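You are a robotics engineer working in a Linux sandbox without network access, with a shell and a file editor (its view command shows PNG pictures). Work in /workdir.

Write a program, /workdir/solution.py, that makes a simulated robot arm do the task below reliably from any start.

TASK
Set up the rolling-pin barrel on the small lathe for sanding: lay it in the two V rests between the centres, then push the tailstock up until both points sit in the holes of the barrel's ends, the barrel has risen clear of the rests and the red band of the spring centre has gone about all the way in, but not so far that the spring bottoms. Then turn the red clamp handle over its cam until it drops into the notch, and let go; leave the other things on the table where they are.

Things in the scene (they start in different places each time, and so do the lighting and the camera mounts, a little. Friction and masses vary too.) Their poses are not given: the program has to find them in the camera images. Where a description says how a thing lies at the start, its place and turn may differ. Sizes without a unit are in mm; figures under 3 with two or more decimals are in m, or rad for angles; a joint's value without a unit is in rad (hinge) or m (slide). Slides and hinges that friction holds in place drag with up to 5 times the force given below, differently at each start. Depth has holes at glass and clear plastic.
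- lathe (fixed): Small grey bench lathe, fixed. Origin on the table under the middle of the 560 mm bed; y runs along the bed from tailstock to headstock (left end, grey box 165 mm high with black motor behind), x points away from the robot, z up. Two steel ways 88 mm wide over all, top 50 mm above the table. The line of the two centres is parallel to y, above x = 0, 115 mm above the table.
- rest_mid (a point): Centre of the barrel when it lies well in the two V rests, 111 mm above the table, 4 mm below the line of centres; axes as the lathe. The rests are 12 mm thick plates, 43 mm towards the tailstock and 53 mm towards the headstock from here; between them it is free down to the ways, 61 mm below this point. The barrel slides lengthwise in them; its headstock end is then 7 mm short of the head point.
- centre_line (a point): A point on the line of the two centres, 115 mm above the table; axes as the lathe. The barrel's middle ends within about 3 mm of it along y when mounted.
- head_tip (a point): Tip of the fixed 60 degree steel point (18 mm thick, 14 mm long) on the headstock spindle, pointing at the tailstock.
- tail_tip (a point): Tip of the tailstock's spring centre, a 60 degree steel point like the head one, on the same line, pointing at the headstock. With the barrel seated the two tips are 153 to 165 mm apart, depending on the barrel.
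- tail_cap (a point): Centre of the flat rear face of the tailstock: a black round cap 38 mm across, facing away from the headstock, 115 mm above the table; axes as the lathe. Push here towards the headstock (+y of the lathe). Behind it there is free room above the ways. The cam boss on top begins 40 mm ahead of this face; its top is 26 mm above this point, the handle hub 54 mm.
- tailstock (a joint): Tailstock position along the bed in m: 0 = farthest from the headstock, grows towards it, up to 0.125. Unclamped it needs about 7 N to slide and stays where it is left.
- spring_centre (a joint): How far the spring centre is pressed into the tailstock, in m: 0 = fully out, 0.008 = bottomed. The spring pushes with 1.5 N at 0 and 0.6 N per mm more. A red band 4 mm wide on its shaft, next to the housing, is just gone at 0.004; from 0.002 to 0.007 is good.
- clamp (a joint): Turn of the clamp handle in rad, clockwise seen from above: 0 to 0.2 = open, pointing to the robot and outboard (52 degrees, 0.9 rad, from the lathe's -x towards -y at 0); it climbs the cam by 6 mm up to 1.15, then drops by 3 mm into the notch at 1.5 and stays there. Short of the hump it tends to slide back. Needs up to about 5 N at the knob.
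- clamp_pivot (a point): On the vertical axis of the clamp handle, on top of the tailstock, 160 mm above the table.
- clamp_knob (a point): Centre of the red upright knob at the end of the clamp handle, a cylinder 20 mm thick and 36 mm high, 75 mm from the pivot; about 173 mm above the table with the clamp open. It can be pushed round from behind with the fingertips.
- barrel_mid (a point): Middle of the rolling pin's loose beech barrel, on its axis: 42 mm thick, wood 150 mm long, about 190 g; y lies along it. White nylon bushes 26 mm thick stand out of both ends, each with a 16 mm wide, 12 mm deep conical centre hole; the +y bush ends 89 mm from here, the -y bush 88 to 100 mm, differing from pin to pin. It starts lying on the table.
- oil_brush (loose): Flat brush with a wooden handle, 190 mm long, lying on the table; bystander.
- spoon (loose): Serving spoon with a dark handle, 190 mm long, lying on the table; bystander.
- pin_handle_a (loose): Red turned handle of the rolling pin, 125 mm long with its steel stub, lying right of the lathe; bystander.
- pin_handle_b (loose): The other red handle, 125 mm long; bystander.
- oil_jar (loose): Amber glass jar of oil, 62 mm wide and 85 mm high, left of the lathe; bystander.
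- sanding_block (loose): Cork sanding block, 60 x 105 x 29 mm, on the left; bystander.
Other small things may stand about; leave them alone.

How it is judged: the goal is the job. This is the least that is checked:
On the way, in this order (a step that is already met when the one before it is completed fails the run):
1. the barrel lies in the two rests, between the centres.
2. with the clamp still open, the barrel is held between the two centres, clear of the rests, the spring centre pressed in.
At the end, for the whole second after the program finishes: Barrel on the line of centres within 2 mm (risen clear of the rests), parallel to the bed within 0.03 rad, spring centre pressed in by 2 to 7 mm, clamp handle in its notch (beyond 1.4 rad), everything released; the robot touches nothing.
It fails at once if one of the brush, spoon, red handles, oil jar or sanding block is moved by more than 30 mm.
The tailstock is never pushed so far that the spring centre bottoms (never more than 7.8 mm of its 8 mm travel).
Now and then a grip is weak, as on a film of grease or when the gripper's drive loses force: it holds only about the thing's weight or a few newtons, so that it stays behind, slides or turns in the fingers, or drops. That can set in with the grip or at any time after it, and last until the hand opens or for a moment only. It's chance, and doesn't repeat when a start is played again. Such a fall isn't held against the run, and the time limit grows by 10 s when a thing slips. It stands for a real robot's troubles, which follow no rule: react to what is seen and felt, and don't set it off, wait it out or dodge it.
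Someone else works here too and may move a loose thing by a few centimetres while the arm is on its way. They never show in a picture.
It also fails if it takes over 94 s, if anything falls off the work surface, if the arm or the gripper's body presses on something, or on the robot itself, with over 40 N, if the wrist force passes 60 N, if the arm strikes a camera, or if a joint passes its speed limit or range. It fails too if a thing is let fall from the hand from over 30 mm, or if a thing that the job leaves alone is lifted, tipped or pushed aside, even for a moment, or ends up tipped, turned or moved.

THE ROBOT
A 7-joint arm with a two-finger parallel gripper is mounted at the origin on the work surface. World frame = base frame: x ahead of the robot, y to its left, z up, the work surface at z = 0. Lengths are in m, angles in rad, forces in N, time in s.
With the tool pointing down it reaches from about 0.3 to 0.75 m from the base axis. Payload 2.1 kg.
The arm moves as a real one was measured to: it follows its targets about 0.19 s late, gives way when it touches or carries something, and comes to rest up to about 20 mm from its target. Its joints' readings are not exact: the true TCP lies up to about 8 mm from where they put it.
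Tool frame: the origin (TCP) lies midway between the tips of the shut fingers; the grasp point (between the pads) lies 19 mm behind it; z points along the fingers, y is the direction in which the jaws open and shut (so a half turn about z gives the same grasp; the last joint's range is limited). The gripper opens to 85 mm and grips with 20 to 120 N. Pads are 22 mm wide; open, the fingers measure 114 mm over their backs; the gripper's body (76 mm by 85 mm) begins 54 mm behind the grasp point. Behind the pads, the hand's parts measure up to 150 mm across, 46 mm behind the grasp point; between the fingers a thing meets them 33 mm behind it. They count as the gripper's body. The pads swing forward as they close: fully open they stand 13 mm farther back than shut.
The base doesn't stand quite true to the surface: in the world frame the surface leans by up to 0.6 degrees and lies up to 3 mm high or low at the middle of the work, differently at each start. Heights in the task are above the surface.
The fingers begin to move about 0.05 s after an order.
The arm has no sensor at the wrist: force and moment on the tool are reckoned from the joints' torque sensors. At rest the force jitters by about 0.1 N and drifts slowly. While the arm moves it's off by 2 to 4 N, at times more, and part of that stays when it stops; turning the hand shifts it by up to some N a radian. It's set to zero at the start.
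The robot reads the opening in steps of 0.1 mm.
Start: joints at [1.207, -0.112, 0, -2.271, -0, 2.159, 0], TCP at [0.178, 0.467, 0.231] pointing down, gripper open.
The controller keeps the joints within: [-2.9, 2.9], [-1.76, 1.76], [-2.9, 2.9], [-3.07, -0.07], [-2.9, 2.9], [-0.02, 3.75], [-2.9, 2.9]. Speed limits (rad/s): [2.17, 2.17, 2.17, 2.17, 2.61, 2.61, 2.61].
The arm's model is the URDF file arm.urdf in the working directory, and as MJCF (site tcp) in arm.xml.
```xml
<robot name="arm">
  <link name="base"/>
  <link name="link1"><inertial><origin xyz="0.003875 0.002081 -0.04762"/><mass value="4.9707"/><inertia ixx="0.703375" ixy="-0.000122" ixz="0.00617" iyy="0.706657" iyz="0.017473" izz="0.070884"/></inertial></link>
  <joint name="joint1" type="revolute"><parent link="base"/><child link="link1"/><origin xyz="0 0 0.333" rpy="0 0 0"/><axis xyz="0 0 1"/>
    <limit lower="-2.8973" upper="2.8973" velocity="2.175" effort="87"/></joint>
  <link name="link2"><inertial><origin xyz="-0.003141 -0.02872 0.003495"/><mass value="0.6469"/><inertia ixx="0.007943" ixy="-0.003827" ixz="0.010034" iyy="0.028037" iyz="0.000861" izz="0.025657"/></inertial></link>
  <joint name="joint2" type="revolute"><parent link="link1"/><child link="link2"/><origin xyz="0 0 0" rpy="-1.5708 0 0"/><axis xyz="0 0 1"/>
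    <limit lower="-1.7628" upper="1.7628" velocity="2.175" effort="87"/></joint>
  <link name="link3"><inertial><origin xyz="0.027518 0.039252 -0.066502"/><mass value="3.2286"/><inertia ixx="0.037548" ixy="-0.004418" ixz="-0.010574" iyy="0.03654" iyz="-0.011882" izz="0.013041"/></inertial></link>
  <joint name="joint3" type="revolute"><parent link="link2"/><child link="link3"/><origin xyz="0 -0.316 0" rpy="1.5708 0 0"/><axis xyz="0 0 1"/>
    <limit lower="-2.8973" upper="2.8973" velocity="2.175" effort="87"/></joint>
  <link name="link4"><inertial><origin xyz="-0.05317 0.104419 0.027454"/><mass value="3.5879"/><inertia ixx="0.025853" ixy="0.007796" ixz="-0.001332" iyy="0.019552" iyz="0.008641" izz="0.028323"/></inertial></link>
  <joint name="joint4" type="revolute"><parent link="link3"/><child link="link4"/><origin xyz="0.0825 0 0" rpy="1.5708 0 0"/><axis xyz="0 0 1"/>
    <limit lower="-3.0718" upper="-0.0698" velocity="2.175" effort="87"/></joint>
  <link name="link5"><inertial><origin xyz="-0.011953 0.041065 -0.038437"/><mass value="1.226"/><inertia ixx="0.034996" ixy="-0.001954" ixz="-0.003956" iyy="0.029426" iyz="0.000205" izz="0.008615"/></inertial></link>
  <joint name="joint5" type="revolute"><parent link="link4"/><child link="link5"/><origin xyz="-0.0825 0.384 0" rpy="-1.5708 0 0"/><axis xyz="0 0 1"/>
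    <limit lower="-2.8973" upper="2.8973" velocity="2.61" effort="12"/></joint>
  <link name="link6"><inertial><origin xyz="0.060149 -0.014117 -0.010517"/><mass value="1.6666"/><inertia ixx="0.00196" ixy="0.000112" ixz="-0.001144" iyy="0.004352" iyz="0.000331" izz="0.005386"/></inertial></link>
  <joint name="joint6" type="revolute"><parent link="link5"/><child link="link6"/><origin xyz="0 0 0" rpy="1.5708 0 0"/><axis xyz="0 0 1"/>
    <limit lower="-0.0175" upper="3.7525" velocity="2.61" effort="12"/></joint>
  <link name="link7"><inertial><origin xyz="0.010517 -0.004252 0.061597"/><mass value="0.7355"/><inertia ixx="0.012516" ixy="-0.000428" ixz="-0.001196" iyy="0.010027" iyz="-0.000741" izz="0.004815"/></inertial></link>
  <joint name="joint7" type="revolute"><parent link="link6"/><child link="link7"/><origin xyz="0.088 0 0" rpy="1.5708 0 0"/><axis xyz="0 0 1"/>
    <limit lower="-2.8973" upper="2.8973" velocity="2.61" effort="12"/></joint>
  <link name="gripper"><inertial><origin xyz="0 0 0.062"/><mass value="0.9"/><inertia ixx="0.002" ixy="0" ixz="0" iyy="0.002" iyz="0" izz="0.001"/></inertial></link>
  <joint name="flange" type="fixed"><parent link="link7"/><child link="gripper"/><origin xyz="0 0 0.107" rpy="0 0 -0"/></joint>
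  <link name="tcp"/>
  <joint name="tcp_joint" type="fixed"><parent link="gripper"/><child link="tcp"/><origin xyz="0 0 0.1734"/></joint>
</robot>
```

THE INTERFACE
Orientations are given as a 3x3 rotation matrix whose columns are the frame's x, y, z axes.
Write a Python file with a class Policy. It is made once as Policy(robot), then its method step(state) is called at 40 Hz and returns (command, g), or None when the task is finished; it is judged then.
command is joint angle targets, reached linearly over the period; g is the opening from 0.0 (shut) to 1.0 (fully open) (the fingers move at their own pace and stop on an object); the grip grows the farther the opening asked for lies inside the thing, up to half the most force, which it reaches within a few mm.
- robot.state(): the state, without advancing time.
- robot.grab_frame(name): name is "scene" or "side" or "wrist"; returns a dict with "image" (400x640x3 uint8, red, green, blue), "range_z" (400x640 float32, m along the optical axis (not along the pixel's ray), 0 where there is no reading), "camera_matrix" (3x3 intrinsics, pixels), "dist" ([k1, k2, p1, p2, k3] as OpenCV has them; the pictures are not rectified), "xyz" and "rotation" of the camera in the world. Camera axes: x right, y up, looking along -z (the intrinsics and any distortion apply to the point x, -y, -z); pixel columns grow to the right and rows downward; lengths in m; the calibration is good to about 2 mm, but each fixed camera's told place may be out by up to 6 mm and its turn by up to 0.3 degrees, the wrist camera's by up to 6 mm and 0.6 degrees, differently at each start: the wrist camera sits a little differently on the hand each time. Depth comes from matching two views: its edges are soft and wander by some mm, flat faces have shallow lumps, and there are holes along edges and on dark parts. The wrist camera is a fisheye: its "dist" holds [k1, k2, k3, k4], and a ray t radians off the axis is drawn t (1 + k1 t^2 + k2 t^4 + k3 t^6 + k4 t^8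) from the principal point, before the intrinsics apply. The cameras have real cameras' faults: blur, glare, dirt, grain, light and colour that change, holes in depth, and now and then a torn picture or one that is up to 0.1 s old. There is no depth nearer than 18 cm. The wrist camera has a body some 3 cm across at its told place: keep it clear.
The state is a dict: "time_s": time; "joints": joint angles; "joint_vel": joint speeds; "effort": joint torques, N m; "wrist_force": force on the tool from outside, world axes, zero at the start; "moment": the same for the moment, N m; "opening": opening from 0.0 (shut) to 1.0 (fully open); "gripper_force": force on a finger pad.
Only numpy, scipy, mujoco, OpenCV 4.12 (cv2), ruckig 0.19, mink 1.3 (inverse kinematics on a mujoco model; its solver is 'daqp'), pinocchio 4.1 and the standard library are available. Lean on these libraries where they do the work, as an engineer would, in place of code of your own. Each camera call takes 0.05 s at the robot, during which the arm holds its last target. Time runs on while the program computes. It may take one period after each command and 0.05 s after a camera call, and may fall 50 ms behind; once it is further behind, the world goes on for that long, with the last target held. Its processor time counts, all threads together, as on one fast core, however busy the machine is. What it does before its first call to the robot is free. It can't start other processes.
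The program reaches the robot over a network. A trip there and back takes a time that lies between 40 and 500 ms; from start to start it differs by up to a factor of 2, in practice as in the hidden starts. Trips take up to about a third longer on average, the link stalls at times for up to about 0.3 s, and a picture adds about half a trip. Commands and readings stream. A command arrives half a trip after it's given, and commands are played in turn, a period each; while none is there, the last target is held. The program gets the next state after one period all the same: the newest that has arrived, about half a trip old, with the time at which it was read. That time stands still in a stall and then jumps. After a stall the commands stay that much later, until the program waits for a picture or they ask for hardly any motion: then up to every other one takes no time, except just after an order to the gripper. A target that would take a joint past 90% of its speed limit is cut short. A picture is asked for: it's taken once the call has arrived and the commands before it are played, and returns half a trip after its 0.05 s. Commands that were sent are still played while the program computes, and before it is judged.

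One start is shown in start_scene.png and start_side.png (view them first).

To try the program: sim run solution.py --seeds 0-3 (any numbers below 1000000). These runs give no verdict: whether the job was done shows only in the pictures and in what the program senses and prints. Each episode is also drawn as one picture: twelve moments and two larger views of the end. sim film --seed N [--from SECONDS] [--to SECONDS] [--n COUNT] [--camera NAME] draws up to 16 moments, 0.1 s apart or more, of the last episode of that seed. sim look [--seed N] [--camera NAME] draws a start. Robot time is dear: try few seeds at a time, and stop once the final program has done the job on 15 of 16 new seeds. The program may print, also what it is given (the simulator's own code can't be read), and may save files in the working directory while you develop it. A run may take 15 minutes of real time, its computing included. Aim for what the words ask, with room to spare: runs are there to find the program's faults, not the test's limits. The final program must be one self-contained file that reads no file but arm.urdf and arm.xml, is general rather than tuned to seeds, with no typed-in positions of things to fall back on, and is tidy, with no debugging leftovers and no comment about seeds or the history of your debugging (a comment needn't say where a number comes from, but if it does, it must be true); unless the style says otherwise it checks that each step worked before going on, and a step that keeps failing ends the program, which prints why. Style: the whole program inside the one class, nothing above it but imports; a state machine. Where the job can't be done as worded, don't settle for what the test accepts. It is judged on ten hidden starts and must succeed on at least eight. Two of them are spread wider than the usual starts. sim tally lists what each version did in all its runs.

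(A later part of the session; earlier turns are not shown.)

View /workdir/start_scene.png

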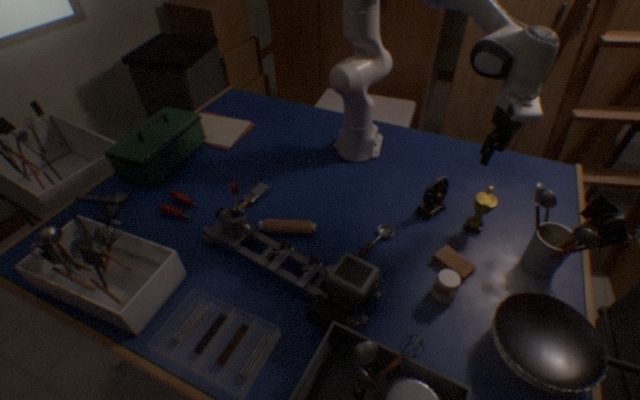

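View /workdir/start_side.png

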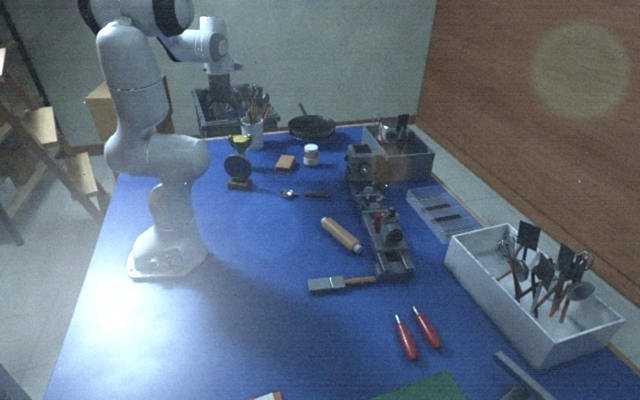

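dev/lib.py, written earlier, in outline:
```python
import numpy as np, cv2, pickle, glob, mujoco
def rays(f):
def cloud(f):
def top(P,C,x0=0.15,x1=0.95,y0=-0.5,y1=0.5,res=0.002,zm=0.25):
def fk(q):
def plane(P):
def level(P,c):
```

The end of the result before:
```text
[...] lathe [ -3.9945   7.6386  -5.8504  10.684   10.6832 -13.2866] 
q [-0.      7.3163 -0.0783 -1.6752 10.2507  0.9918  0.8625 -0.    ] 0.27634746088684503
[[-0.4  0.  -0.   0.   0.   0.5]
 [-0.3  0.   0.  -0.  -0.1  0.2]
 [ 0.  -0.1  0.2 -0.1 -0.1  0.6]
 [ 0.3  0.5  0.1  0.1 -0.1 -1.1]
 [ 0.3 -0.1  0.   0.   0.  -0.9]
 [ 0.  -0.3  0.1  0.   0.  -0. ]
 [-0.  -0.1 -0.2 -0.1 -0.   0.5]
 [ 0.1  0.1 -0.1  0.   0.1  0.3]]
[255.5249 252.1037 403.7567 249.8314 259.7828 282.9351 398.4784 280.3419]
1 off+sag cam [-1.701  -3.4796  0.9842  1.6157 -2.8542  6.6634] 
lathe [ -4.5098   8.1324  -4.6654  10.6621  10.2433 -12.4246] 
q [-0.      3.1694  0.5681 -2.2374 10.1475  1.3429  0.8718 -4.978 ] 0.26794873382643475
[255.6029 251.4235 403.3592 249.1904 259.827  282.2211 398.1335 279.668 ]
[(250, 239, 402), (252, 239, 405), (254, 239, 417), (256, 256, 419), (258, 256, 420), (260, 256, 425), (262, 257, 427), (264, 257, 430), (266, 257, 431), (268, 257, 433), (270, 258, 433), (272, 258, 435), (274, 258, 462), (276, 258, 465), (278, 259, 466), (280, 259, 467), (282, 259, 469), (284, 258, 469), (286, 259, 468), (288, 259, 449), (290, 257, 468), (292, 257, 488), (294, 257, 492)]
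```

```bash
cd /workdir; cat > solution.py <<'E'
import collections

import cv2
import mink
import mujoco
import numpy as np
import ruckig
from scipy.optimize import least_squares
from scipy.spatial import cKDTree
from scipy.spatial.transform import Rotation


class Policy:
    """Mounts the rolling-pin barrel between the centres of the lathe and clamps the tailstock.

    A state machine: each state is a generator that yields once per control period and returns
    the name of the next state.

        locate -> survey -> hover -> grasp -> carry -> lay -> inspect -> done
                                                     inspect <-> push, inspect <-> clamp

    A barrel that is lost or lies badly leads back to survey. A step that keeps failing raises
    RuntimeError, which ends the program with the reason printed.

    Heights are above the table. A hand pose is [x, y, z, yaw, tilt about x, tilt about y].
    The lathe frame used here has its origin on the table under rest_mid.
    """

    PERIOD = 0.025
    TRIES = {"locate": 3, "survey": 8, "hover": 9, "grasp": 5, "carry": 6, "lay": 5,
             "inspect": 12, "push": 5, "clamp": 3}

    # Arm and hand.
    JOINT_OFFSETS = np.array([0, 0.0075, 0, 0, 0.0103, 0, 0])  # true minus read, from camera views
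    ARM_LAG = 0.19
    TRIM_RATE = 2.2
    DOWN = np.diag([1.0, -1.0, -1.0])
    STROKE = 0.085
    OPEN_TIP_CORNERS = np.array([[-0.009, 0.0425, -0.013], [-0.009, -0.050, -0.013]])
    PUSHING_EDGE = np.array([-0.009, 0.0, 0.0])
    GRIP_DEPTH = 0.018
    TRAVEL_HEIGHT = 0.225
    PUSH_TILT = 0.65

    # Barrel.
    WOOD_RADIUS, WOOD_END = 0.021, 0.075
    BUSH_RADIUS, HEAD_END, HOLE_DEPTH = 0.013, 0.089, 0.012

    # Lathe. CAP and TAIL_TIP are along the bed from the clamp's pivot.
    REST_HEIGHT, CENTRE_HEIGHT, HEAD_TIP = 0.111, 0.115, 0.096
    CAP, TAIL_TIP = -0.066, 0.0495
    LAY_AT = -0.004
    SPRING_FIRST, SPRING_AIM, SPRING_LEAST, SPRING_MOST = -0.002, 0.0045, 0.0032, 0.007
    KNOB_ARM, KNOB_RADIUS, HANDLE_ZERO, NOTCH = 0.075, 0.010, np.pi + 0.9, 1.5

    # Surfaces the depth camera sees, in mm. Boxes: x0 x1 y0 y1 z0 z1 rounding, mirrored in x.
    # Cylinders: from, to, radius; SHAFTS lie on the line of centres, POSTS on the clamp's pivot.
    BED_BOXES = np.array([[21.8, 44, -310, 250, 20, 49.8, 0], [-45.5, 45.5, -54.2, -31.8, 40, 58, 0],
                          [-45.5, 45.5, 41.8, 64.2, 40, 58, 0], [-15.3, 15.3, -49, -37.5, 50, 84.5, 0],
                          [-15.3, 15.3, 47, 58.5, 50, 84.5, 0], [-30, 30, -103, -87, 20, 45, 0],
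                          [-30, 30, 77, 94, 20, 45, 0], [-46.5, 46.5, 132.9, 229, 48, 166.3, 16.5]]) / 1000
    BED_SHAFTS = np.array([[113, 140, 16.8], [127.2, 140, 23.5]]) / 1000
    TAIL_BOXES = np.array([[-47, 47, -54.7, 17.8, 48.5, 64, 4.7], [-24, 24, -50, 9.7, 50, 113.8, 6.6]]) / 1000
    TAIL_SHAFTS = np.array([[-51.4, 22.9, 20.6], [-65.8, -40, 18.6]]) / 1000
    TAIL_POSTS = np.array([[119, 141, 26.7], [130, 163, 11.8]]) / 1000

    def __init__(self, robot):
        self.robot = robot
        self.model = mujoco.MjModel.from_xml_path("arm.xml")
        self.data = mujoco.MjData(self.model)
        self.tcp_task = mink.FrameTask("tcp", "site", position_cost=1.0, orientation_cost=0.5)
        self.elbow_task = mink.PostureTask(self.model, cost=[0, 0, 0.02, 0, 0, 0, 0])
        self.elbow_task.set_target(np.zeros(7))
        self.limits = [mink.ConfigurationLimit(self.model)]
        self.ik = mink.Configuration(self.model)
        self.planner = ruckig.Ruckig(6, self.PERIOD)
        self.path, self.path_out = ruckig.InputParameter(6), ruckig.OutputParameter(6)
        self.path.synchronization = ruckig.Synchronization.Phase
        self.path.max_acceleration = [1.2, 1.2, 1.2, 5.0, 3.0, 3.0]
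        self.path.max_jerk = [10.0, 10.0, 10.0, 40.0, 25.0, 25.0]
        self.random = np.random.default_rng(0)

        self.state = None
        self.stale = False
        self.opening = 1.0
        self.trim = np.zeros(6)          # added to the reference to cancel the arm's give
        self.trim_axes = np.eye(6)       # directions in which the trim is being learnt
        self.expected = collections.deque(maxlen=18)

        self.rays = {}
        self.corner_sightings = []
        self.camera_shift = np.zeros(3)  # error of the wrist camera's told place, tool frame
        self.floor = 0.0                 # height of the table in the arm's own reckoning
        self.lathe = None                # x, y, yaw, and the pivot's place along the bed
        self.tall_things = np.zeros((0, 3))
        self.barrel = None               # middle, and axis towards the short bush
        self.tail_ends = []              # measurements of middle to end of the long bush
        self.grip = None                 # hand pose and opening of the planned grasp
        self.held = None                 # the barrel's shift and pitch in the hand
        self.pushed_to = None            # fingertips' farthest point in the last push
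        self.drag = 0.0

        self.tries = collections.Counter()
        self.trouble = "no reason noted"
        self.machine = self.run()

    # ------------------------------------------------------------------ state machine

    def step(self, state):
        first = self.state is None
        self.stale = not first and state["time_s"] <= self.state["time_s"]
        self.state = state
        if first:
            self.command = state["joints"] + self.JOINT_OFFSETS
            self.restart_path(self.pose_of(*self.fk(self.command), near_yaw=state["joints"][0]))
        try:
            next(self.machine)
        except StopIteration:
            return None
        except RuntimeError as why:
            print(f"Giving up: {why}")
            return None
        return self.servo(), self.opening

    def run(self):
        name = "locate"
        while name != "done":
            self.tries[name] += 1
            if self.tries[name] > self.TRIES[name]:
                raise RuntimeError(f"step '{name}' keeps failing; last trouble: {self.trouble}")
            name = yield from getattr(self, name)()

    def setback(self, trouble, then):
        self.trouble = trouble
        print(f"{self.state['time_s']:.1f} s: {trouble}")
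        return then

    # ------------------------------------------------------------------ states

    def locate(self):
        """Find the lathe roughly with the fixed cameras."""
        yield
        self.look()
        points = np.vstack([self.look(name)["points"] for name in ("scene", "side")])
        self.lathe = self.match_lathe(points)
        if self.lathe is None:
            return self.setback("the fixed cameras show no lathe", "locate")
        return "survey"

    def survey(self):
        """From high up, measure the lathe and find the barrel."""
        self.opening = 1.0
        yield from self.travel(self.over_lathe([-0.06, -0.04, 0.30]), within=0.015)
        views = yield from self.look_when_still(2)
        if not self.fit_lathe(views):
            return self.setback("the lathe does not fit its model", "locate")
        self.barrel = self.find_barrel(views[-1])
        for name in ("side", "scene"):
            self.barrel = self.barrel or self.find_barrel(self.look(name))
        if self.barrel is None:
            return self.setback("no barrel in sight", "survey")
        points = self.without_barrel(views[-1]["points"])
        self.tall_things = self.thin(points[points[:, 2] > 0.045], 0.006)
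        self.grip = self.plan_grasp(views[-1])
        if self.grip is None:
            return self.setback("no room to grasp the barrel", "survey")
        return "hover"

    def hover(self):
        """Look at the barrel from close by; it may have been moved or still be rolling."""
        mid, yaw = self.barrel[0], self.grip[0][3]
        spot = mid + [0.05 * np.cos(yaw), 0.05 * np.sin(yaw), 0.13]
        spot[2] = max(spot[2], self.highest_near(spot, 0.09) - 0.03, self.highest_near(spot, 0.06) + 0.02)
        yield from self.travel(np.r_[spot, yaw, 0, 0], within=0.012)
        views = yield from self.look_when_still(3)
        sightings = [self.find_barrel(view, near=mid) for view in views]
        if None in sightings:
            return self.setback("the barrel is not where it was", "survey")
        self.barrel = sightings[-1]
        moved = np.linalg.norm(self.barrel[0] - mid) > 0.02
        rolling = np.linalg.norm(np.cross(sightings[0][0] - self.barrel[0], self.barrel[1])) > 0.003
        if not (moved or rolling):
            self.measure_ends(views)
        self.grip = self.plan_grasp(views[-1])
        if self.grip is None:
            return self.setback("no room to grasp the barrel", "survey")
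        if moved or rolling:
            return self.setback("the barrel has moved", "hover")
        return "grasp"

    def grasp(self):
        """Come down along the fingers, close them and lift."""
        pose, width = self.grip
        self.opening = width / self.STROKE
        above = pose - np.r_[self.rotation_of(pose)[:, 2] * 0.07, 0, 0, 0]
        above[2] = max(above[2], pose[2] + 0.06)
        start = np.r_[above[:2], self.reference()[2], pose[3:]]
        arrived = ((yield from self.move(start, within=0.008))
                   and (yield from self.move(above, 0.2, within=0.03, limit=10))
                   and (yield from self.move(pose, 0.09, within=0.0025, limit=9)))
        if not arrived:
            yield from self.rise()
            return self.setback("the hand met something on the way to the barrel", "hover")
        yield from self.set_fingers(0.0)
        if not self.holding():
            yield from self.set_fingers(width / self.STROKE)
            yield from self.rise()
            return self.setback("the fingers did not close on the barrel", "hover")
        yield from self.move(above, 0.2, within=0.04, carrying=True)
        return "carry"

    def carry(self):
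        """Take the barrel over the rests and see how it sits in the hand."""
        top = np.r_[self.reference()[:2], self.TRAVEL_HEIGHT, self.reference()[3], 0, 0]
        kept = ((yield from self.move(top, within=0.025, carrying=True))
                and (yield from self.move(self.lay_pose(0, 0, self.TRAVEL_HEIGHT + self.GRIP_DEPTH),
                                          0.3, within=0.008, carrying=True)))
        if kept:
            views = yield from self.look_when_still(1)
            self.held = self.barrel_in_hand(views[0])
        if not self.holding():
            return (yield from self.lost_barrel())
        if not kept:
            raise RuntimeError("the barrel struck something on its way to the lathe")
        if self.held is None:
            return self.setback("cannot see how the barrel sits in the hand", "carry")
        if abs(self.held[0]) > 0.03 or abs(self.held[2]) > 0.3:
            yield from self.put_back()
            return self.setback("the barrel has shifted too far in the hand", "hover")
        return "lay"

    def lay(self):
        """Lower the barrel until the rests are felt, then let go."""
        shift, sunk, pitch = self.held
        height = self.REST_HEIGHT + sunk
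        clear = yield from self.move(self.lay_pose(shift, pitch, height + 0.03), 0.2, within=0.004,
                                     limit=9, carrying=True)
        if clear:
            yield from self.move(self.lay_pose(shift, pitch, height - 0.008), 0.035, within=0.001,
                                 limit=5, carrying=True, along=[0, 0, 1])
        if not self.holding():
            return (yield from self.lost_barrel())
        if self.pose()[2] > self.lay_pose(shift, pitch, height + 0.009)[2]:
            return self.setback("the barrel came down on something above the rests", "carry")
        yield from self.set_fingers(0.85)
        yield from self.rise()
        return "inspect"

    def inspect(self):
        """Measure barrel, spring centre and clamp, and decide what is left to do."""
        yield from self.travel(self.over_lathe([-0.01, -0.045, 0.235]), within=0.012)
        views = yield from self.look_when_still(3)
        if not self.fit_lathe(views):
            return self.setback("the lathe does not fit its model", "inspect")
        sightings = [self.find_barrel(view, near=self.from_lathe([0, 0, self.REST_HEIGHT])) for view in views]
        sightings = [s for s in sightings if s is not None]
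        if not sightings:
            return self.setback("the barrel is not on the lathe", "survey")
        mid = np.median([self.to_lathe(s[0]) for s in sightings], axis=0)
        skew = np.median([np.linalg.norm(np.cross(s[1], self.bed_axis())) for s in sightings])
        spring, turn = self.spring_at(self.lathe[3]), self.handle_turn(views)
        if turn is None:
            return self.setback("cannot see the clamp handle", "inspect")
        print(f"{self.state['time_s']:.1f} s: barrel at {np.round(mid * 1000, 1)} mm, skew {skew:.3f}, "
              f"spring {spring * 1000:.1f} mm, clamp {turn:.2f}")

        if abs(mid[0]) > 0.004 or abs(mid[2] - 0.113) > 0.006 or skew > 0.07 or not -0.026 < mid[1] < 0.036:
            if spring > -0.03:
                raise RuntimeError("the barrel is askew between the centres")
            return self.setback("the barrel does not lie well in the rests", "survey")
        if spring > self.SPRING_MOST:
            raise RuntimeError("the spring centre is pressed in too far")
        if spring < self.SPRING_LEAST and not (self.tries["clamp"] and spring > 0.0022):
            if turn > 0.5:
                raise RuntimeError("the clamp is shut but the spring centre is not pressed in")
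            self.trouble = "the spring centre is not pressed in far enough"
            return "push"
        if abs(mid[2] - self.CENTRE_HEIGHT) > 0.002 or skew > 0.03:
            return self.setback("the barrel has not risen onto the line of centres", "inspect")
        if turn < self.NOTCH - 0.07:
            self.trouble = "the clamp handle is not in its notch"
            return "clamp"
        print("The barrel is mounted and the tailstock clamped.")
        return "done"

    def push(self):
        """Push the tailstock's cap with the shut fingertips.

        The first push stops short. Where the tailstock is then seen tells exactly how the
        fingertips' reckoned place relates to it, so the next push can be metered out.
        """
        pivot, axis = self.lathe[3], self.bed_axis()
        first = self.pushed_to is None
        cap = self.from_lathe([0, pivot + self.CAP, self.CENTRE_HEIGHT])
        if not first:
            cap += axis * ((self.pushed_to - cap) @ axis)
        goal = cap + axis * ((self.SPRING_FIRST if first else self.SPRING_AIM) - self.spring_at(pivot))
        behind = self.push_pose(cap - axis * (0.022 if first else 0.014))
        above = np.r_[behind[:2], 0.20, behind[3:]]
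        self.opening = 0.0
        yield from self.travel(above, within=0.01)
        if not (yield from self.move(behind, 0.2, within=0.003, limit=10)):
            yield from self.rise()
            return self.setback("the hand met something behind the tailstock", "inspect")

        free_trim, free_force = self.trim.copy(), self.state["wrist_force"].copy()
        forward = np.r_[axis, 0, 0, 0]
        self.trim_axes = np.eye(6) - np.outer(forward, forward)
        target, farthest, forces = behind.copy(), self.pushing_edge(), []
        for _ in range(int(12 / self.PERIOD)):
            left = (goal - self.pushing_edge()) @ axis
            force = (free_force - self.state["wrist_force"]) @ axis
            forces.append(force)
            if left < 0.0004 or np.linalg.norm(self.state["wrist_force"]) > 50:
                break
            speed = np.clip(1.1 * left, 0.002, 0.04)
            if force < self.drag - 9:
                speed = max(speed, 0.02)
            if not self.stale:
                target += forward * speed * self.PERIOD
            self.aim(target, 0.1)
            yield
        self.drag = np.median(forces[-20:])

        self.restart_path(self.reference() + self.trim - free_trim)
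        self.trim, self.trim_axes = free_trim, np.zeros((6, 6))
        back = self.push_pose(self.pushing_edge() - axis * 0.022)
        back[3:] = behind[3:]
        self.aim(back, 0.12)
        for _ in range(int(2 / self.PERIOD)):
            farthest = max(farthest, self.pushing_edge(), key=lambda edge: edge @ axis)
            if (farthest - self.pushing_edge()) @ axis > 0.010:
                break
            yield
        self.trim_axes = np.eye(6)
        self.pushed_to = farthest
        yield from self.rise()
        return "inspect"

    def clamp(self):
        """Take the knob loosely between the fingers and sweep it round with one pad."""
        gap = 0.05
        self.opening = gap / self.STROKE

        def around(turn, height=0.163):
            angle = self.HANDLE_ZERO - turn
            outward = np.array([np.cos(angle), np.sin(angle), 0])
            onward = np.array([np.sin(angle), -np.cos(angle), 0])
            spot = outward * self.KNOB_ARM + onward * (gap / 2 - self.KNOB_RADIUS)
            return self.over_lathe(spot + [0, self.lathe[3], height], yaw=angle - np.pi)

        turn = self.handle_turn(self.last_views) - 0.2
        yield from self.travel(around(turn, self.TRAVEL_HEIGHT), within=0.005)
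        if not (yield from self.move(around(turn), 0.12, within=0.004, limit=9)):
            yield from self.rise()
            return self.setback("the hand met something at the clamp knob", "inspect")

        end = self.NOTCH + 0.04 * (self.tries["clamp"] - 1)
        free_force = self.state["wrist_force"].copy()
        while turn < end and np.linalg.norm(self.state["wrist_force"] - free_force) < 32:
            turn = min(end, turn + 0.6 * self.PERIOD)
            self.aim(around(turn), 0.1)
            yield
        yield from self.move(around(turn), 0.1, within=0.002, limit=12)
        yield from self.move(around(turn - 0.17), 0.1, within=0.005)
        yield from self.rise()
        return "inspect"

    def lost_barrel(self):
        self.restart_path(self.reference())
        self.opening = 0.85
        yield from self.rise()
        return self.setback("the barrel slipped out of the hand", "survey")

    def put_back(self):
        """Set the barrel down where it was picked up; the table levels it."""
        pose, width = self.grip
        if (yield from self.move(np.r_[pose[:2], self.TRAVEL_HEIGHT, pose[3:]], 0.3, 0.01, carrying=True)):
            yield from self.move(pose, 0.1, within=0.003, limit=14, carrying=True)
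        yield from self.set_fingers(width / self.STROKE)
        yield from self.rise()

    # ------------------------------------------------------------------ planning

    def over_lathe(self, point, yaw=0.0):
        return np.r_[self.from_lathe(point), self.lathe[2] + yaw, 0, 0]

    def spring_at(self, pivot):
        """Compression of the spring centre with the barrel seated; negative while short of it."""
        span = self.HEAD_END + np.median(self.tail_ends) - 2 * self.HOLE_DEPTH
        return pivot + self.TAIL_TIP - (self.HEAD_TIP - span)

    def camera_end_is_head(self, pose):
        return self.rotation_of(pose)[:, 0] @ self.barrel[1] < 0

    def lay_pose(self, shift, pitch, height):
        """Hand pose that holds the barrel level over the rests, short bush to the headstock."""
        pose = self.over_lathe([0, self.LAY_AT, height],
                               yaw=-np.pi / 2 if self.camera_end_is_head(self.grip[0]) else np.pi / 2)
        rotation = self.rotation_of(pose) @ Rotation.from_euler("y", -pitch).as_matrix()
        return self.pose_of(pose[:3] - rotation @ [shift, 0, -self.GRIP_DEPTH], rotation, pose[3])

    def push_pose(self, edge):
        """Hand pose with the fingertips' front edge at `edge`.

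        The hand leans back to clear the knob, and towards the robot as far as the reach demands.
        """
        upright = self.over_lathe([0, 0, 0], yaw=-np.pi / 2)
        for lean in (0.0, 0.15, 0.3, 0.45):
            rotation = self.rotation_of(upright) @ Rotation.from_euler("YX", [-self.PUSH_TILT, lean]).as_matrix()
            start = self.from_lathe([0, -0.28, 0.2])
            if self.reachable(self.pose_of(start, rotation, upright[3])):
                break
        return self.pose_of(edge - rotation @ self.PUSHING_EDGE, rotation, upright[3])

    def plan_grasp(self, view):
        """The plainest grasp across the barrel that keeps hand and camera clear of other things."""
        mid, axis = self.barrel
        points = self.without_barrel(view["points"])
        points = np.vstack([self.thin(points[points[:, 2] > 0.006], 0.004), self.tall_things])
        points = points[np.linalg.norm(points[:, :2] - mid[:2], axis=1) < 0.22]
        azimuth = np.arctan2(mid[1], mid[0])
        options = []
        for sign in (-1, 1):
            x = sign * axis
            y = np.cross([0, 0, -1], x)
            y /= np.linalg.norm(y)
            square = np.column_stack([x, y, np.cross(x, y)])
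            for roll in (0, 0.25, -0.25, 0.5, -0.5):
                rotation = square @ Rotation.from_euler("x", roll).as_matrix()
                for shift in (0, 0.012, -0.012, 0.024, -0.024):
                    tcp = mid + rotation @ [-shift, 0, self.GRIP_DEPTH - 0.02 * abs(roll)]
                    pose = self.pose_of(tcp, rotation, azimuth)
                    if abs(pose[3] - azimuth) > 2.7:
                        continue
                    turning = abs(pose[3] - self.reference()[3]) + 0.5 * abs(pose[3] - self.lathe[2] - sign * np.pi / 2)
                    for width in (0.085, 0.07, 0.058):
                        cost = 0.5 * turning + 12 * abs(roll) + 150 * abs(shift) + 60 * (self.STROKE - width)
                        options.append((cost, pose, width))
        options.sort(key=lambda option: option[0])
        for margin in (0.012, 0.005):
            for _, pose, width in options:
                if self.hand_is_clear(points, pose, width, margin) and self.reachable(pose, elbow=-0.5):
                    return pose, width
        return None

    def hand_is_clear(self, points, pose, width, margin):
        """Whether the hand, coming down along its fingers to `pose`, stays off the points."""
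        x, y, z = ((points - pose[:3]) @ self.rotation_of(pose)).T
        fingers = (abs(x) < 0.012 + margin) & (abs(y) < width / 2 + 0.014 + margin) & (z < margin / 2)
        knuckles = (abs(x) < 0.02 + margin) & (abs(y) < 0.075 + margin) & (z < margin - 0.045)
        body = (np.hypot(x, y) < 0.045 + margin) & (z < margin - 0.073)
        wrist = (np.hypot(x, y) < 0.06 + margin) & (z < margin - 0.17)
        camera = (abs(x + 0.075) < 0.035 + margin) & (abs(y - 0.011) < 0.025 + margin) & (z < margin - 0.12)
        return np.count_nonzero(fingers | knuckles | body | wrist | camera) < 3

    def highest_near(self, spot, radius):
        near = np.linalg.norm(self.tall_things[:, :2] - spot[:2], axis=1) < radius
        return self.tall_things[near, 2].max(initial=0.0)

    # ------------------------------------------------------------------ motion

    def fk(self, joints):
        self.data.qpos[:] = joints
        mujoco.mj_kinematics(self.model, self.data)
        return self.data.site("tcp").xpos.copy(), self.data.site("tcp").xmat.reshape(3, 3).copy()

    def solve_ik(self, pose, joints, rounds):
        self.ik.update(joints)
        self.tcp_task.set_target(mink.SE3.from_rotation_and_translation(
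            mink.SO3.from_matrix(self.rotation_of(pose)), pose[:3] + [0, 0, self.floor]))
        for _ in range(rounds):
            change = mink.solve_ik(self.ik, [self.tcp_task, self.elbow_task], 1.0, "daqp",
                                   damping=1e-4, limits=self.limits)
            self.ik.integrate_inplace(change / max(1.0, abs(change).max() / 0.4), 1.0)
        return self.ik.q.copy()

    def reachable(self, pose, elbow=-0.9):
        azimuth = np.arctan2(pose[1], pose[0])
        joints = self.solve_ik(pose, np.array([azimuth, 0.4, 0, -1.9, 0, 2.3, np.clip(azimuth - pose[3], -2.8, 2.8)]), 10)
        return joints[3] < elbow and np.linalg.norm(self.tcp_task.compute_error(self.ik)) < 0.005

    def rotation_of(self, pose):
        return (Rotation.from_rotvec([pose[4], pose[5], 0]) * Rotation.from_euler("z", pose[3])).as_matrix() @ self.DOWN

    def pose_of(self, position, rotation, near_yaw):
        tilt = self.turn_between([0, 0, -1], rotation[:, 2])
        x = tilt.inv().apply(rotation[:, 0])
        yaw = near_yaw + (np.arctan2(x[1], x[0]) - near_yaw + np.pi) % (2 * np.pi) - np.pi
        return np.r_[position, yaw, tilt.as_rotvec()[:2]]

    @staticmethod
    def turn_between(a, b):
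        """The shortest rotation that takes unit vector a to unit vector b."""
        return Rotation.from_quat(np.r_[np.cross(a, b), 1 + np.dot(a, b)])

    def pose(self):
        position, rotation = self.fk(self.state["joints"] + self.JOINT_OFFSETS)
        return self.pose_of(position - [0, 0, self.floor], rotation, self.reference()[3])

    def pushing_edge(self):
        pose = self.pose()
        return pose[:3] + self.rotation_of(pose) @ self.PUSHING_EDGE

    def reference(self):
        return np.array(self.path.current_position)

    def restart_path(self, pose):
        self.path.current_position = pose.tolist()
        self.path.current_velocity = self.path.current_acceleration = [0.0] * 6
        self.expected.extend([pose] * self.expected.maxlen)
        self.aim(pose, 0.1)

    def aim(self, pose, speed):
        self.path.target_position = pose.tolist()
        self.path.max_velocity = [speed] * 3 + [1.6, 0.9, 0.9]

    @staticmethod
    def distance(difference):
        """Size of a pose difference, turns counted at a lever of 0.1 m."""
        return np.linalg.norm(difference * np.array([1, 1, 1, 0.1, 0.1, 0.1]), axis=-1)

    def servo(self):
        """Advance the reference one period and trim the command by the tracking error.

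        The link's delay varies, so the error is taken against the nearest recent expected pose.
        """
        self.planner.update(self.path, self.path_out)
        self.path_out.pass_to_input(self.path)
        reference = self.reference()
        self.expected.append(self.expected[-1] + (reference - self.expected[-1]) * self.PERIOD / self.ARM_LAG)
        if not self.stale:
            errors = np.array(self.expected)[:-2] - self.pose()
            error = errors[np.argmin(self.distance(errors))]
            most = np.array([0.01, 0.01, 0.01, 0.05, 0.08, 0.08])
            self.trim += self.trim_axes @ np.clip(error, -most, most) * self.TRIM_RATE * self.PERIOD
            self.trim = np.clip(self.trim, -4 * most, 4 * most)
        self.command = self.solve_ik(reference + self.trim, self.command, 2)
        return self.command - self.JOINT_OFFSETS

    def move(self, pose, speed=0.4, within=0.003, limit=22.0, carrying=False, along=None):
        """Go straight to `pose`. False if the force changed by `limit` or the barrel was lost."""
        self.aim(pose, speed)
        free_force, free_trim, waited = self.state["wrist_force"].copy(), self.trim.copy(), 0.0
        while self.distance(self.pose() - pose) > within and waited < 2.0:
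            yield
            force = self.state["wrist_force"] - free_force
            if (np.linalg.norm(force) if along is None else force @ along) > limit:
                self.trim = free_trim
                self.restart_path(self.pose())
                return False
            if carrying and not self.holding():
                return False
            if self.distance(self.reference() - pose) < 1e-4:
                waited += self.PERIOD
        return True

    def rise(self):
        """Go straight up until the fingers are above everything near."""
        pose = np.array(self.path.target_position)
        pose[2] = max(pose[2] + 0.02, self.TRAVEL_HEIGHT)
        safe = max(self.highest_near(pose, 0.08), self.pose()[2] + 0.03)
        yield from self.move(pose, 0.3, within=max(0.01, pose[2] - safe))

    def travel(self, pose, within):
        """Go to `pose`, crossing at a safe height."""
        here = self.reference()
        route = [pose]
        if np.linalg.norm(here[:2] - pose[:2]) > 0.02:
            safe = max(self.highest_near(spot, 0.1) for spot in np.linspace(here, pose, 8)) + 0.02
            if pose[2] < safe - 0.015:
                route.insert(0, np.r_[pose[:2], safe, pose[3:]])
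            if here[2] < safe - 0.015:
                route.insert(0, np.r_[here[:2], safe, here[3:]])
        for waypoint in route:
            if not (yield from self.move(waypoint, within=within if waypoint is pose else 0.025)):
                raise RuntimeError("the arm bumped into something")

    def set_fingers(self, opening):
        """Order an opening and wait until the fingers have stopped."""
        self.opening = opening
        self.trim_axes = np.zeros((6, 6))
        seen = collections.deque([self.state["opening"]], maxlen=4)
        start = seen[0]
        for _ in range(int(2 / self.PERIOD)):
            yield
            if not self.stale:
                seen.append(self.state["opening"])
            if abs(seen[-1] - start) > 0.05 and np.ptp(seen) < 0.004:
                break
        self.trim_axes = np.eye(6)

    def holding(self):
        return 0.033 < self.state["opening"] * self.STROKE < 0.05

    # ------------------------------------------------------------------ cameras

    def look_when_still(self, count):
        self.trim_axes = np.zeros((6, 6))
        for _ in range(int(1 / self.PERIOD)):
            if abs(self.state["joint_vel"]).max() < 0.02:
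                break
            yield
        self.last_views = [self.look() for _ in range(count)]
        self.trim_axes = np.eye(6)
        return self.last_views

    def look(self, name="wrist"):
        """Take a picture and turn its depth into points, with the table levelled at z = 0."""
        view = dict(self.robot.grab_frame(name))
        depth = view["range_z"]
        if name not in self.rays:
            self.rays[name] = self.pixel_rays(view)
        centre = view["xyz"]
        if name == "wrist":
            state = self.robot.state()
            told_tcp, told_rotation = self.fk(state["joints"])
            centre, rotation = self.fk(state["joints"] + self.JOINT_OFFSETS)
            view["in_hand"] = mount = dict(view, xyz=told_rotation.T @ (view["xyz"] - told_tcp),
                                           rotation=told_rotation.T @ view["rotation"])
            if state["opening"] > 0.995 and not self.tries["hover"]:
                self.calibrate_camera(mount)
            mount["xyz"] = mount["xyz"] + self.camera_shift
            view.update(xyz=centre + rotation @ mount["xyz"], rotation=rotation @ mount["rotation"])

        blurred = cv2.blur(depth, (3, 3))
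        smooth = (cv2.erode(depth, None) > 0) & (abs(cv2.Laplacian(blurred, cv2.CV_32F)) < 0.012 * depth)
        local = self.rays[name] * depth[..., None]
        normal, on_table = self.fit_table(local[::4, ::4][smooth[::4, ::4]] @ view["rotation"].T + view["xyz"])
        level = self.turn_between(normal, [0, 0, 1]).as_matrix()
        if name != "wrist":
            centre = on_table
        floor = (centre + level @ (on_table - centre))[2]
        view.update(xyz=centre + level @ (view["xyz"] - centre) - [0, 0, floor], rotation=level @ view["rotation"])
        if name == "wrist":
            self.floor = floor
        grid = local @ view["rotation"].T.astype(np.float32) + view["xyz"].astype(np.float32)
        view.update(grid=grid, smooth=smooth, points=grid[::2, ::2][smooth[::2, ::2]])
        return view

    @staticmethod
    def pixel_rays(view):
        """Each pixel's ray in the camera frame, scaled to unit depth."""
        rows, columns = view["range_z"].shape
        pixels = np.dstack(np.meshgrid(np.arange(columns), np.arange(rows))).reshape(-1, 1, 2).astype(float)
        undistort = cv2.fisheye.undistortPoints if len(view["dist"]) == 4 else cv2.undistortPoints
        flat = undistort(pixels, view["camera_matrix"], np.asarray(view["dist"])).reshape(rows, columns, 2)
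        return np.dstack([flat[..., 0], -flat[..., 1], -np.ones((rows, columns))]).astype(np.float32)

    @staticmethod
    def project(view, points):
        """Pixels of points in a picture of the wrist camera."""
        local = (np.reshape(points, (1, -1, 3)) - view["xyz"]) @ view["rotation"] * [1, -1, -1]
        pixels = cv2.fisheye.projectPoints(local, np.zeros(3), np.zeros(3), view["camera_matrix"],
                                           np.asarray(view["dist"]))[0]
        return pixels.reshape(*np.shape(points)[:-1], 2)

    @staticmethod
    def fit_table(points):
        """Normal of the table and a point on it."""
        points = points[(abs(points[:, 2]) < 0.03) & (np.hypot(points[:, 0], points[:, 1]) < 0.9)]
        if len(points) < 100:
            raise RuntimeError("a camera does not see the table")
        terms = np.c_[points[:, :2], np.ones(len(points))]
        plane = np.array([0, 0, np.median(points[:, 2])])
        for band in (0.01, 0.005, 0.003, 0.002):
            flat = abs(terms @ plane - points[:, 2]) < band
            plane = np.linalg.lstsq(terms[flat], points[flat, 2], rcond=None)[0]
        normal = np.array([-plane[0], -plane[1], 1])
        return normal / np.linalg.norm(normal), points[flat].mean(axis=0, dtype=float)

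    def calibrate_camera(self, mount):
        """Find the wrist camera's true place on the hand from the outline of the open fingertips.

        The fingers are too near for depth, so they show as holes with sharp top and right edges.
        """
        def edge(hole_share):
            contrast = np.convolve(hole_share, [-0.25] * 4 + [0.25] * 4, "valid")
            return np.argmax(contrast) + 3.5 if contrast.max() > 0.75 else np.nan

        hole = mount["range_z"] == 0
        corners = np.full((2, 2), np.nan)
        for corner, (u, v) in zip(corners, self.project(mount, self.OPEN_TIP_CORNERS).astype(int)):
            row = v - 18 + edge(1 - hole[v - 18:v + 19, u - 30:u - 12].mean(axis=1))
            if np.isfinite(row):
                corner[:] = u - 18 + edge(hole[int(row) + 1:int(row) + 4, u - 18:u + 19].mean(axis=0)), row
        self.corner_sightings.append(corners)
        seen = np.ma.median(np.ma.masked_invalid(self.corner_sightings), axis=0)

        def misfit(shift):
            off = self.project(mount, self.OPEN_TIP_CORNERS - shift / 1000) - seen
            return np.r_[off.filled(0).ravel(), shift / 3]

        self.camera_shift = least_squares(misfit, np.zeros(3)).x / 1000

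    @staticmethod
    def thin(points, cell):
        return points[Policy.one_per_cell(points, cell)]

    @staticmethod
    def one_per_cell(points, cell):
        keys = np.floor(points / cell).astype(np.int64) @ np.array([1, 1 << 16, 1 << 32])
        return np.unique(keys, return_index=True)[1]

    # ------------------------------------------------------------------ seeing the lathe

    def to_lathe(self, points, lathe=None):
        x, y, yaw = (self.lathe if lathe is None else lathe)[:3]
        return (points - np.array([x, y, 0])) @ Rotation.from_euler("z", yaw).as_matrix()

    def from_lathe(self, point):
        return Rotation.from_euler("z", self.lathe[2]).apply(point) + [*self.lathe[:2], 0]

    def bed_axis(self):
        return np.array([-np.sin(self.lathe[2]), np.cos(self.lathe[2]), 0])

    @staticmethod
    def box_distance(x, y, z, box):
        a, b, c = (np.maximum(box[2 * i] - w, w - box[2 * i + 1]) + box[6] for i, w in enumerate((x, y, z)))
        outside = np.sqrt(np.maximum(a, 0) ** 2 + np.maximum(b, 0) ** 2 + np.maximum(c, 0) ** 2)
        return outside + np.minimum(np.maximum(np.maximum(a, b), c), 0) - box[6]

    @staticmethod
    def cylinder_distance(radial, along, cylinder):
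        a, b = radial - cylinder[2], np.maximum(cylinder[0] - along, along - cylinder[1])
        return np.sqrt(np.maximum(a, 0) ** 2 + np.maximum(b, 0) ** 2) + np.minimum(np.maximum(a, b), 0)

    def parts_distance(self, points, boxes, shafts, posts=()):
        x, y, z = abs(points[:, 0]), points[:, 1], points[:, 2]
        off_centres, off_pivot = np.hypot(x, z - self.CENTRE_HEIGHT), np.hypot(x, y)
        return np.min([self.box_distance(x, y, z, box) for box in boxes]
                      + [self.cylinder_distance(off_centres, y, shaft) for shaft in shafts]
                      + [self.cylinder_distance(off_pivot, z, post) for post in posts], axis=0)

    def tailstock_distance(self, local, pivot):
        return self.parts_distance(local - [0, pivot, 0], self.TAIL_BOXES, self.TAIL_SHAFTS, self.TAIL_POSTS)

    def lathe_distance(self, points, lathe):
        local = self.to_lathe(points, lathe)
        return np.minimum(self.parts_distance(local, self.BED_BOXES, self.BED_SHAFTS),
                          self.tailstock_distance(local, lathe[3]))

    def match_lathe(self, points):
        """Slide and turn a plan of ways and headstock over a height map of the table."""
        cell, size, corner = 0.006, 240, np.array([-0.2, -0.72])
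        cells = ((points[:, :2] - corner) / cell).astype(int)
        inside = ((cells >= 0) & (cells < size)).all(axis=1) & (points[:, 2] < 0.2)
        height = np.full((size, size), -1.0)
        np.maximum.at(height, tuple(cells[inside].T), points[inside, 2])
        layers = [layer.astype(np.float32) for layer in
                  (abs(height - 0.055) < 0.012, abs(height - 0.165) < 0.008, abs(height) < 0.02)]
        u, v = np.mgrid[-55:56, -55:56] * cell
        best = (0.0, None)
        for yaw in np.arange(-0.9, 0.9, 0.03):
            x, y = u * np.cos(yaw) + v * np.sin(yaw), v * np.cos(yaw) - u * np.sin(yaw)
            ways = (abs(abs(x) - 0.033) < 0.011) & (y > -0.31) & (y < 0.133)
            head = (abs(x) < 0.044) & (abs(y - 0.181) < 0.046)
            flanks = (abs(abs(x) - 0.06) < 0.008) & (y > -0.26) & (y < 0.1)
            plans = (1.0 * ways - flanks, 1.0 * head, -1.0 * (ways | head))
            score = sum(cv2.filter2D(layer, -1, plan.astype(np.float32), borderType=cv2.BORDER_CONSTANT)
                        for layer, plan in zip(layers, plans)) / (ways.sum() + head.sum())
            place = np.unravel_index(np.argmax(score), score.shape)
            if score[place] > best[0]:
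                best = (score[place], np.r_[corner + (np.array(place) + 0.5) * cell, yaw, 0])
        return best[1] if best[0] > 0.2 else None

    def fit_lathe(self, views):
        """Refine the lathe's pose and the tailstock's place. False if the fit is poor."""
        points = np.vstack([view["points"] for view in views])
        local = self.to_lathe(points)
        near = (abs(local[:, 0]) < 0.065) & (abs(local[:, 1] + 0.03) < 0.3) & (abs(local[:, 2] - 0.103) < 0.07)
        points, local = points[near], local[near]
        upper = self.thin(local[local[:, 2] > 0.07], 0.006)
        lathe = self.lathe.copy()
        lathe[3] = max(np.arange(-0.23, -0.06, 0.003),
                       key=lambda pivot: np.count_nonzero(abs(self.tailstock_distance(upper, pivot)) < 0.003))
        for band, scale, most in ((0.012, 0.003, 1500), (0.003, 0.001, 8000)):
            close = points[abs(self.lathe_distance(points, lathe)) < band]
            if len(close) < 500:
                return False
            sample = self.random.permutation(close)[:most]
            lathe = least_squares(lambda guess: self.lathe_distance(sample, guess), lathe, loss="cauchy",
                                  f_scale=scale, x_scale=[1, 1, 5, 1], xtol=2e-5, max_nfev=12).x
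        on_tailstock = abs(self.tailstock_distance(self.to_lathe(close, lathe), lathe[3])) < 0.002
        if len(close) < 0.5 * len(points) or on_tailstock.sum() < 100:
            return False
        self.lathe = lathe
        return True

    def handle_turn(self, views):
        """Turn of the clamp handle, from its rod and knob; None if they are not seen."""
        local = self.to_lathe(np.vstack([view["grid"][view["smooth"] & (view["grid"][..., 2] > 0.153)]
                                         for view in views])) - [0, self.lathe[3], 0]
        reach = np.hypot(local[:, 0], local[:, 1])
        x, y, z = local[(reach > 0.028) & (reach < 0.09) & (local[:, 2] < 0.205)].T
        if len(x) < 30:
            return None

        def misfit(guess):
            angle, height = self.HANDLE_ZERO - guess[0], z - guess[1]
            out, across = x * np.cos(angle) + y * np.sin(angle), y * np.cos(angle) - x * np.sin(angle)
            rod = np.hypot(across, height - 0.157 - 0.075 * out) - 0.0045
            knob = self.cylinder_distance(np.hypot(out - self.KNOB_ARM, across), height, (0.155, 0.191, self.KNOB_RADIUS))
            return np.minimum(rod, knob)

        rough = self.HANDLE_ZERO - np.median(np.arctan2(y, x) % (2 * np.pi))
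        return least_squares(misfit, [rough, 0.002], loss="cauchy", f_scale=0.001, x_scale=[15, 1]).x[0]

    # ------------------------------------------------------------------ seeing the barrel

    @staticmethod
    def around_axis(points, mid, axis):
        """Distance of points from a line, and their place along it."""
        along = (points - mid) @ axis
        return np.sqrt(np.maximum(((points - mid) ** 2).sum(axis=-1) - along ** 2, 0)), along

    def without_barrel(self, points):
        radial, along = self.around_axis(points, *self.barrel)
        return points[(radial > self.WOOD_RADIUS + 0.007) | (abs(along) > 0.11)]

    def find_barrel(self, view, near=None):
        """Middle and axis of the barrel, however it lies, or None.

        Stepping one radius inward from every surface point gathers the barrel's on a line.
        """
        grid = view["grid"]
        wanted = (cv2.erode(view["smooth"].astype(np.uint8), None) > 0) & (grid[..., 2] > 0.012) & (grid[..., 2] < 0.2)
        if near is None:
            wanted &= abs(np.hypot(grid[..., 0], grid[..., 1]) - 0.52) < 0.33
        else:
            wanted &= np.hypot(grid[..., 0] - near[0], grid[..., 1] - near[1]) < 0.16
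        v, u = np.nonzero(wanted[2:-2, 2:-2])
        keep = self.one_per_cell(grid[v + 2, u + 2], 0.003)
        v, u = v[keep] + 2, u[keep] + 2
        keep = self.lathe_distance(grid[v, u], self.lathe) > 0.004
        v, u = v[keep], u[keep]
        if len(v) < 100:
            return None
        soft = cv2.blur(grid, (3, 3))
        points = soft[v, u].astype(float)
        inward = np.cross(soft[v, u + 2] - soft[v, u - 2], soft[v + 2, u] - soft[v - 2, u])
        cores = points + self.WOOD_RADIUS * inward / (np.linalg.norm(inward, axis=1, keepdims=True) + 1e-12)
        crowd = cKDTree(cores).query_ball_point(cores, 0.005, return_length=True)
        cores = cores[np.argsort(-crowd)[:1500]]

        for _ in range(3):
            a, b = cores[self.random.integers(len(cores), size=(2, 1500))]
            length = np.linalg.norm(a - b, axis=1)
            lines = [((a[i] + b[i]) / 2, (a[i] - b[i]) / length[i])
                     for i in np.nonzero(abs(length - 0.1) < 0.05)[0][:120]]
            if not lines:
                return None
            members = [(radial < 0.004) & (abs(along) < 0.09)
                       for radial, along in (self.around_axis(cores, *line) for line in lines)]
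            best = np.argmax(np.sum(members, axis=1))
            barrel = self.fit_barrel(points, *lines[best])
            if barrel is not None:
                return barrel
            cores = cores[~members[best]]
        return None

    def fit_barrel(self, points, mid, axis):
        """Refine a guess at the barrel's wood; None if the points there are not such a cylinder."""
        across = np.linalg.svd([axis])[2][1:]

        def line(change):
            turned = axis + change[2:] @ across
            return mid + change[:2] @ across, turned / np.linalg.norm(turned)

        radial, along = self.around_axis(points, mid, axis)
        points = points[(radial < self.WOOD_RADIUS + 0.006) & (abs(along) < 0.13)]
        mid, axis = line(least_squares(lambda change: self.around_axis(points, *line(change))[0] - self.WOOD_RADIUS,
                                       np.zeros(4), loss="cauchy", f_scale=0.001, x_scale=[1, 1, 15, 15]).x)
        radial, along = self.around_axis(points, mid, axis)
        on_wood = abs(radial - self.WOOD_RADIUS) < 0.002
        if on_wood.sum() < max(100, 0.6 * len(points)):
            return None
        low, high = np.percentile(along[on_wood], [1, 99])
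        spokes = points[on_wood] - mid - np.outer(along[on_wood], axis)
        curved = np.linalg.norm(spokes.mean(axis=0)) < 0.93 * self.WOOD_RADIUS
        if not (curved and 0.1 < high - low < 0.165 and mid[2] > 0.014):
            return None
        return mid + axis * (low + high) / 2, axis

    def measure_ends(self, views):
        """Find the barrel's exact middle, which bush is the short one and how long the other is."""
        mid, axis = self.barrel
        wood, bush = np.median([[[self.rim_place(view, mid, sign * axis, radius, span) for sign in (1, -1)]
                                 for radius, span in ((self.WOOD_RADIUS, (0.065, 0.085)),
                                                      (self.BUSH_RADIUS, (0.081, 0.109)))]
                                for view in views], axis=0)
        off_middle = (wood[0] - wood[1]) / 2
        ends = bush - [off_middle, -off_middle]
        self.barrel = mid + axis * off_middle, axis if ends[0] < ends[1] else -axis
        self.tail_ends.append(np.clip(bush.sum() - self.HEAD_END, 0.088, 0.100))

    def rim_place(self, view, mid, outward, radius, span):
        """How far from `mid` a cylinder of the barrel ends: roughly by depth, then by colour."""
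        up = view["xyz"] - mid
        up -= outward * (up @ outward)
        up /= np.linalg.norm(up)
        angles = np.linspace(-0.8, 0.8, 17)
        arc = radius * (np.outer(np.cos(angles), up) + np.outer(np.sin(angles), np.cross(up, outward)))
        along = np.arange(*span, 0.0002)
        rims = mid + along[:, None, None] * outward + arc
        pixels = self.project(view, rims).astype(np.float32)
        depth = cv2.remap(view["range_z"], pixels, None, cv2.INTER_NEAREST)
        behind = depth + (rims - view["xyz"]) @ view["rotation"][:, 2]
        drop = 0.004 if radius == self.WOOD_RADIUS else 0.012
        solid = np.where(depth > 0, np.sign(drop - behind), 0).mean(axis=1)
        rough = along[np.argmax(np.cumsum(solid))]
        colour = cv2.remap(view["image"].astype(np.float32), pixels, None, cv2.INTER_LINEAR).mean(axis=1)
        change = np.linalg.norm(np.gradient(cv2.GaussianBlur(colour, (1, 0), 0, sigmaY=3), axis=0), axis=1)
        change[abs(along - rough) > 0.003] = 0
        return along[np.argmax(change)] if change.max() > 0.8 else rough

    def barrel_in_hand(self, view):
        """The held barrel's shift along the hand's x, sinking along its z, and pitch; or None.

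        The barrel is too near for depth: the rays along the right edge of its hole graze it.
        """
        mount = view["in_hand"]
        hole = cv2.morphologyEx((view["range_z"] == 0).astype(np.uint8), cv2.MORPH_OPEN, None)
        column = int(self.project(mount, np.array([[-0.05, 0, -self.GRIP_DEPTH]]))[0, 0])
        rows = np.arange(2, 225, 2)
        rows = rows[hole[rows, column] > 0]
        if len(rows) < 20:
            return None
        edge = column + np.argmin(hole[rows, column:], axis=1)
        rays = (self.rays["wrist"][rows, edge] + self.rays["wrist"][rows, edge - 1]) / 2 @ mount["rotation"].T
        samples = mount["xyz"] + np.arange(0.06, 0.18, 0.002)[:, None, None] * rays
        end = self.HEAD_END if self.camera_end_is_head(self.grip[0]) else np.median(self.tail_ends)

        def misfit(guess):
            shift, sunk, pitch = guess
            radial, along = self.around_axis(samples, np.array([shift, 0, sunk - self.GRIP_DEPTH]),
                                             np.array([-np.cos(pitch), 0, np.sin(pitch)]))
            gaps = np.minimum(self.cylinder_distance(radial, along, (-0.1, self.WOOD_END, self.WOOD_RADIUS)),
                              self.cylinder_distance(radial, along, (0, end, self.BUSH_RADIUS))).min(axis=0)
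            return np.r_[gaps, 0.15 * sunk]

        fit = min((least_squares(misfit, [shift, 0, 0], loss="soft_l1", f_scale=0.0005, x_scale=[1, 1, 12], max_nfev=15)
                   for shift in (-0.02, 0, 0.02)), key=lambda result: result.cost)
        return fit.x if np.median(abs(fit.fun)) < 0.001 else None
E
cat > dev/wrap.py <<'E'

import pickle as _pk, os as _os, time as _tm, traceback as _tb
_Base=Policy
class _Rec:
    def __init__(s,r): s.r=r; s.fr=[]; s.tag=''
    def state(s): return s.r.state()
    def grab_frame(s,n):
        f=s.r.grab_frame(n); g=dict(f); g['st']=s.r.state(); g['cam']=n; g['tag']=s.tag; s.fr.append(g); return f
class Policy(_Base):
    def __init__(s,robot):
        s.rec=_Rec(robot); s.log=[]; s.ev=[]; super().__init__(s.rec); s.cur=''
        for n in list(s.TRIES):
            def w(f=getattr(s,n),n=n):
                s.cur=s.rec.tag=n; print('[%.1f] %s'%(s.state['time_s'],n),end=' '); r=yield from f()
                s.ev.append((n,s.state['time_s'],len(s.rec.fr),{k:_pk.loads(_pk.dumps(getattr(s,k))) for k in('lathe','barrel','tail_ends','grip','held','pushed_to','drag','camera_shift','floor')}))
                np.set_printoptions(precision=4,suppress=True,linewidth=200)
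                if n=='survey': print('lathe',s.lathe,'cam',s.camera_shift*1000,'floor %.1f'%(s.floor*1000),s.barrel)
                if n=='hover': print(np.array(s.tail_ends)*1000,s.grip)
                if n=='carry': print(s.held)
                if n=='push': print('drag %.1f'%s.drag)
                if n=='clamp' and _BAND: yield from s.band()
                return r
            setattr(s,n,w)
    def band(s):
        s.rec.tag='band'
        p=s.over_lathe([-.045,s.lathe[3]+.035,.2]);R=s.rotation_of(p)@Rotation.from_euler('y',.35).as_matrix()
        p=s.pose_of(s.from_lathe([-.005,s.lathe[3]+.045,.165]),R,p[3]);p0=p.copy();p0[2]=.23
        yield from s.move(p0,within=.01); yield from s.move(p,within=.01)
        yield from s.look_when_still(1)
        yield from s.move(p0,within=.02)
    def dump(s):
        _pk.dump(dict(fr=s.rec.fr,log=s.log,ev=s.ev),open('data/r_%d_%d.pkl'%(_os.getpid(),s.rec.fr[0]['image'].sum()%1000),'wb'));print('pid',_os.getpid())
    def step(s,st):
        t=_tm.process_time()
        try: r=super().step(st)
        except Exception: print(_tb.format_exc()); r=None
        if r is not None and st['time_s']>92: r=None; print('TIME')
        if r is None: s.dump(); return None
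        s.log.append((st,s.cur,s.reference(),s.pose(),s.trim.copy(),r[1],_tm.process_time()-t))
        return r
E
cat > dev/go.sh <<'E'
#!/bin/bash
cd /workdir; (cat solution.py; echo "_BAND=${2:-0}"; cat dev/wrap.py) > dev/run.py; sim run dev/run.py --seeds $1
E
chmod +x dev/go.sh
cat > dev/off.py <<'E'
import sys,time;sys.path.insert(0,'dev');sys.path.insert(0,'.')
from lib import *
from solution import Policy
class Fake:
    def grab_frame(s,n): return s.f
    def state(s): return s.f['st']
def look(p,f):
    p.robot.f=f;return p.look(f['cam'])
def tm(n,f,*a,**k):
    t=time.process_time();r=f(*a,**k);print('   (%s %.0f ms)'%(n,(time.process_time()-t)*1000),end='');return r
if __name__=='__main__':
  for fn in sorted(glob.glob('data/c1_*')):
    F=pickle.load(open(fn,'rb'))['fr'];p=Policy(Fake());p.state=F[0]['st'];p.restart_path(np.array([.5,0,.3,0,0,0]))
    V=[tm('look',look,p,f) for f in F[:2]];p.lathe=tm('match',p.match_lathe,np.vstack([v['points'] for v in V]));print(p.lathe)
    for i,f in enumerate(F[2:]):
        v=tm('look',look,p,f);print(tm('fit',p.fit_lathe,[v]),p.lathe*1000,p.camera_shift*1000,p.floor*1000,tm('h',p.handle_turn,[v]))
        b=tm('find',p.find_barrel,v);print(b)
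        if i==0:
            for w in V: print(p.find_barrel(w))
        if b and i<6:
            p.barrel=b;tm('ends',p.measure_ends,[v]);print(p.tail_ends[-1],p.barrel);print(tm('plan',p.plan_grasp,v))
    print(np.array(p.corner_sightings).reshape(-1,4))
    pp=tm('pp',p.push_pose,p.from_lathe([0,-.27,.115]));print(pp,p.rotation_of(pp),p.solve_ik(pp,np.array([0,.4,0,-1.9,0,2.3,1.5]),20))
E
OMP_NUM_THREADS=1 python dev/off.py
```

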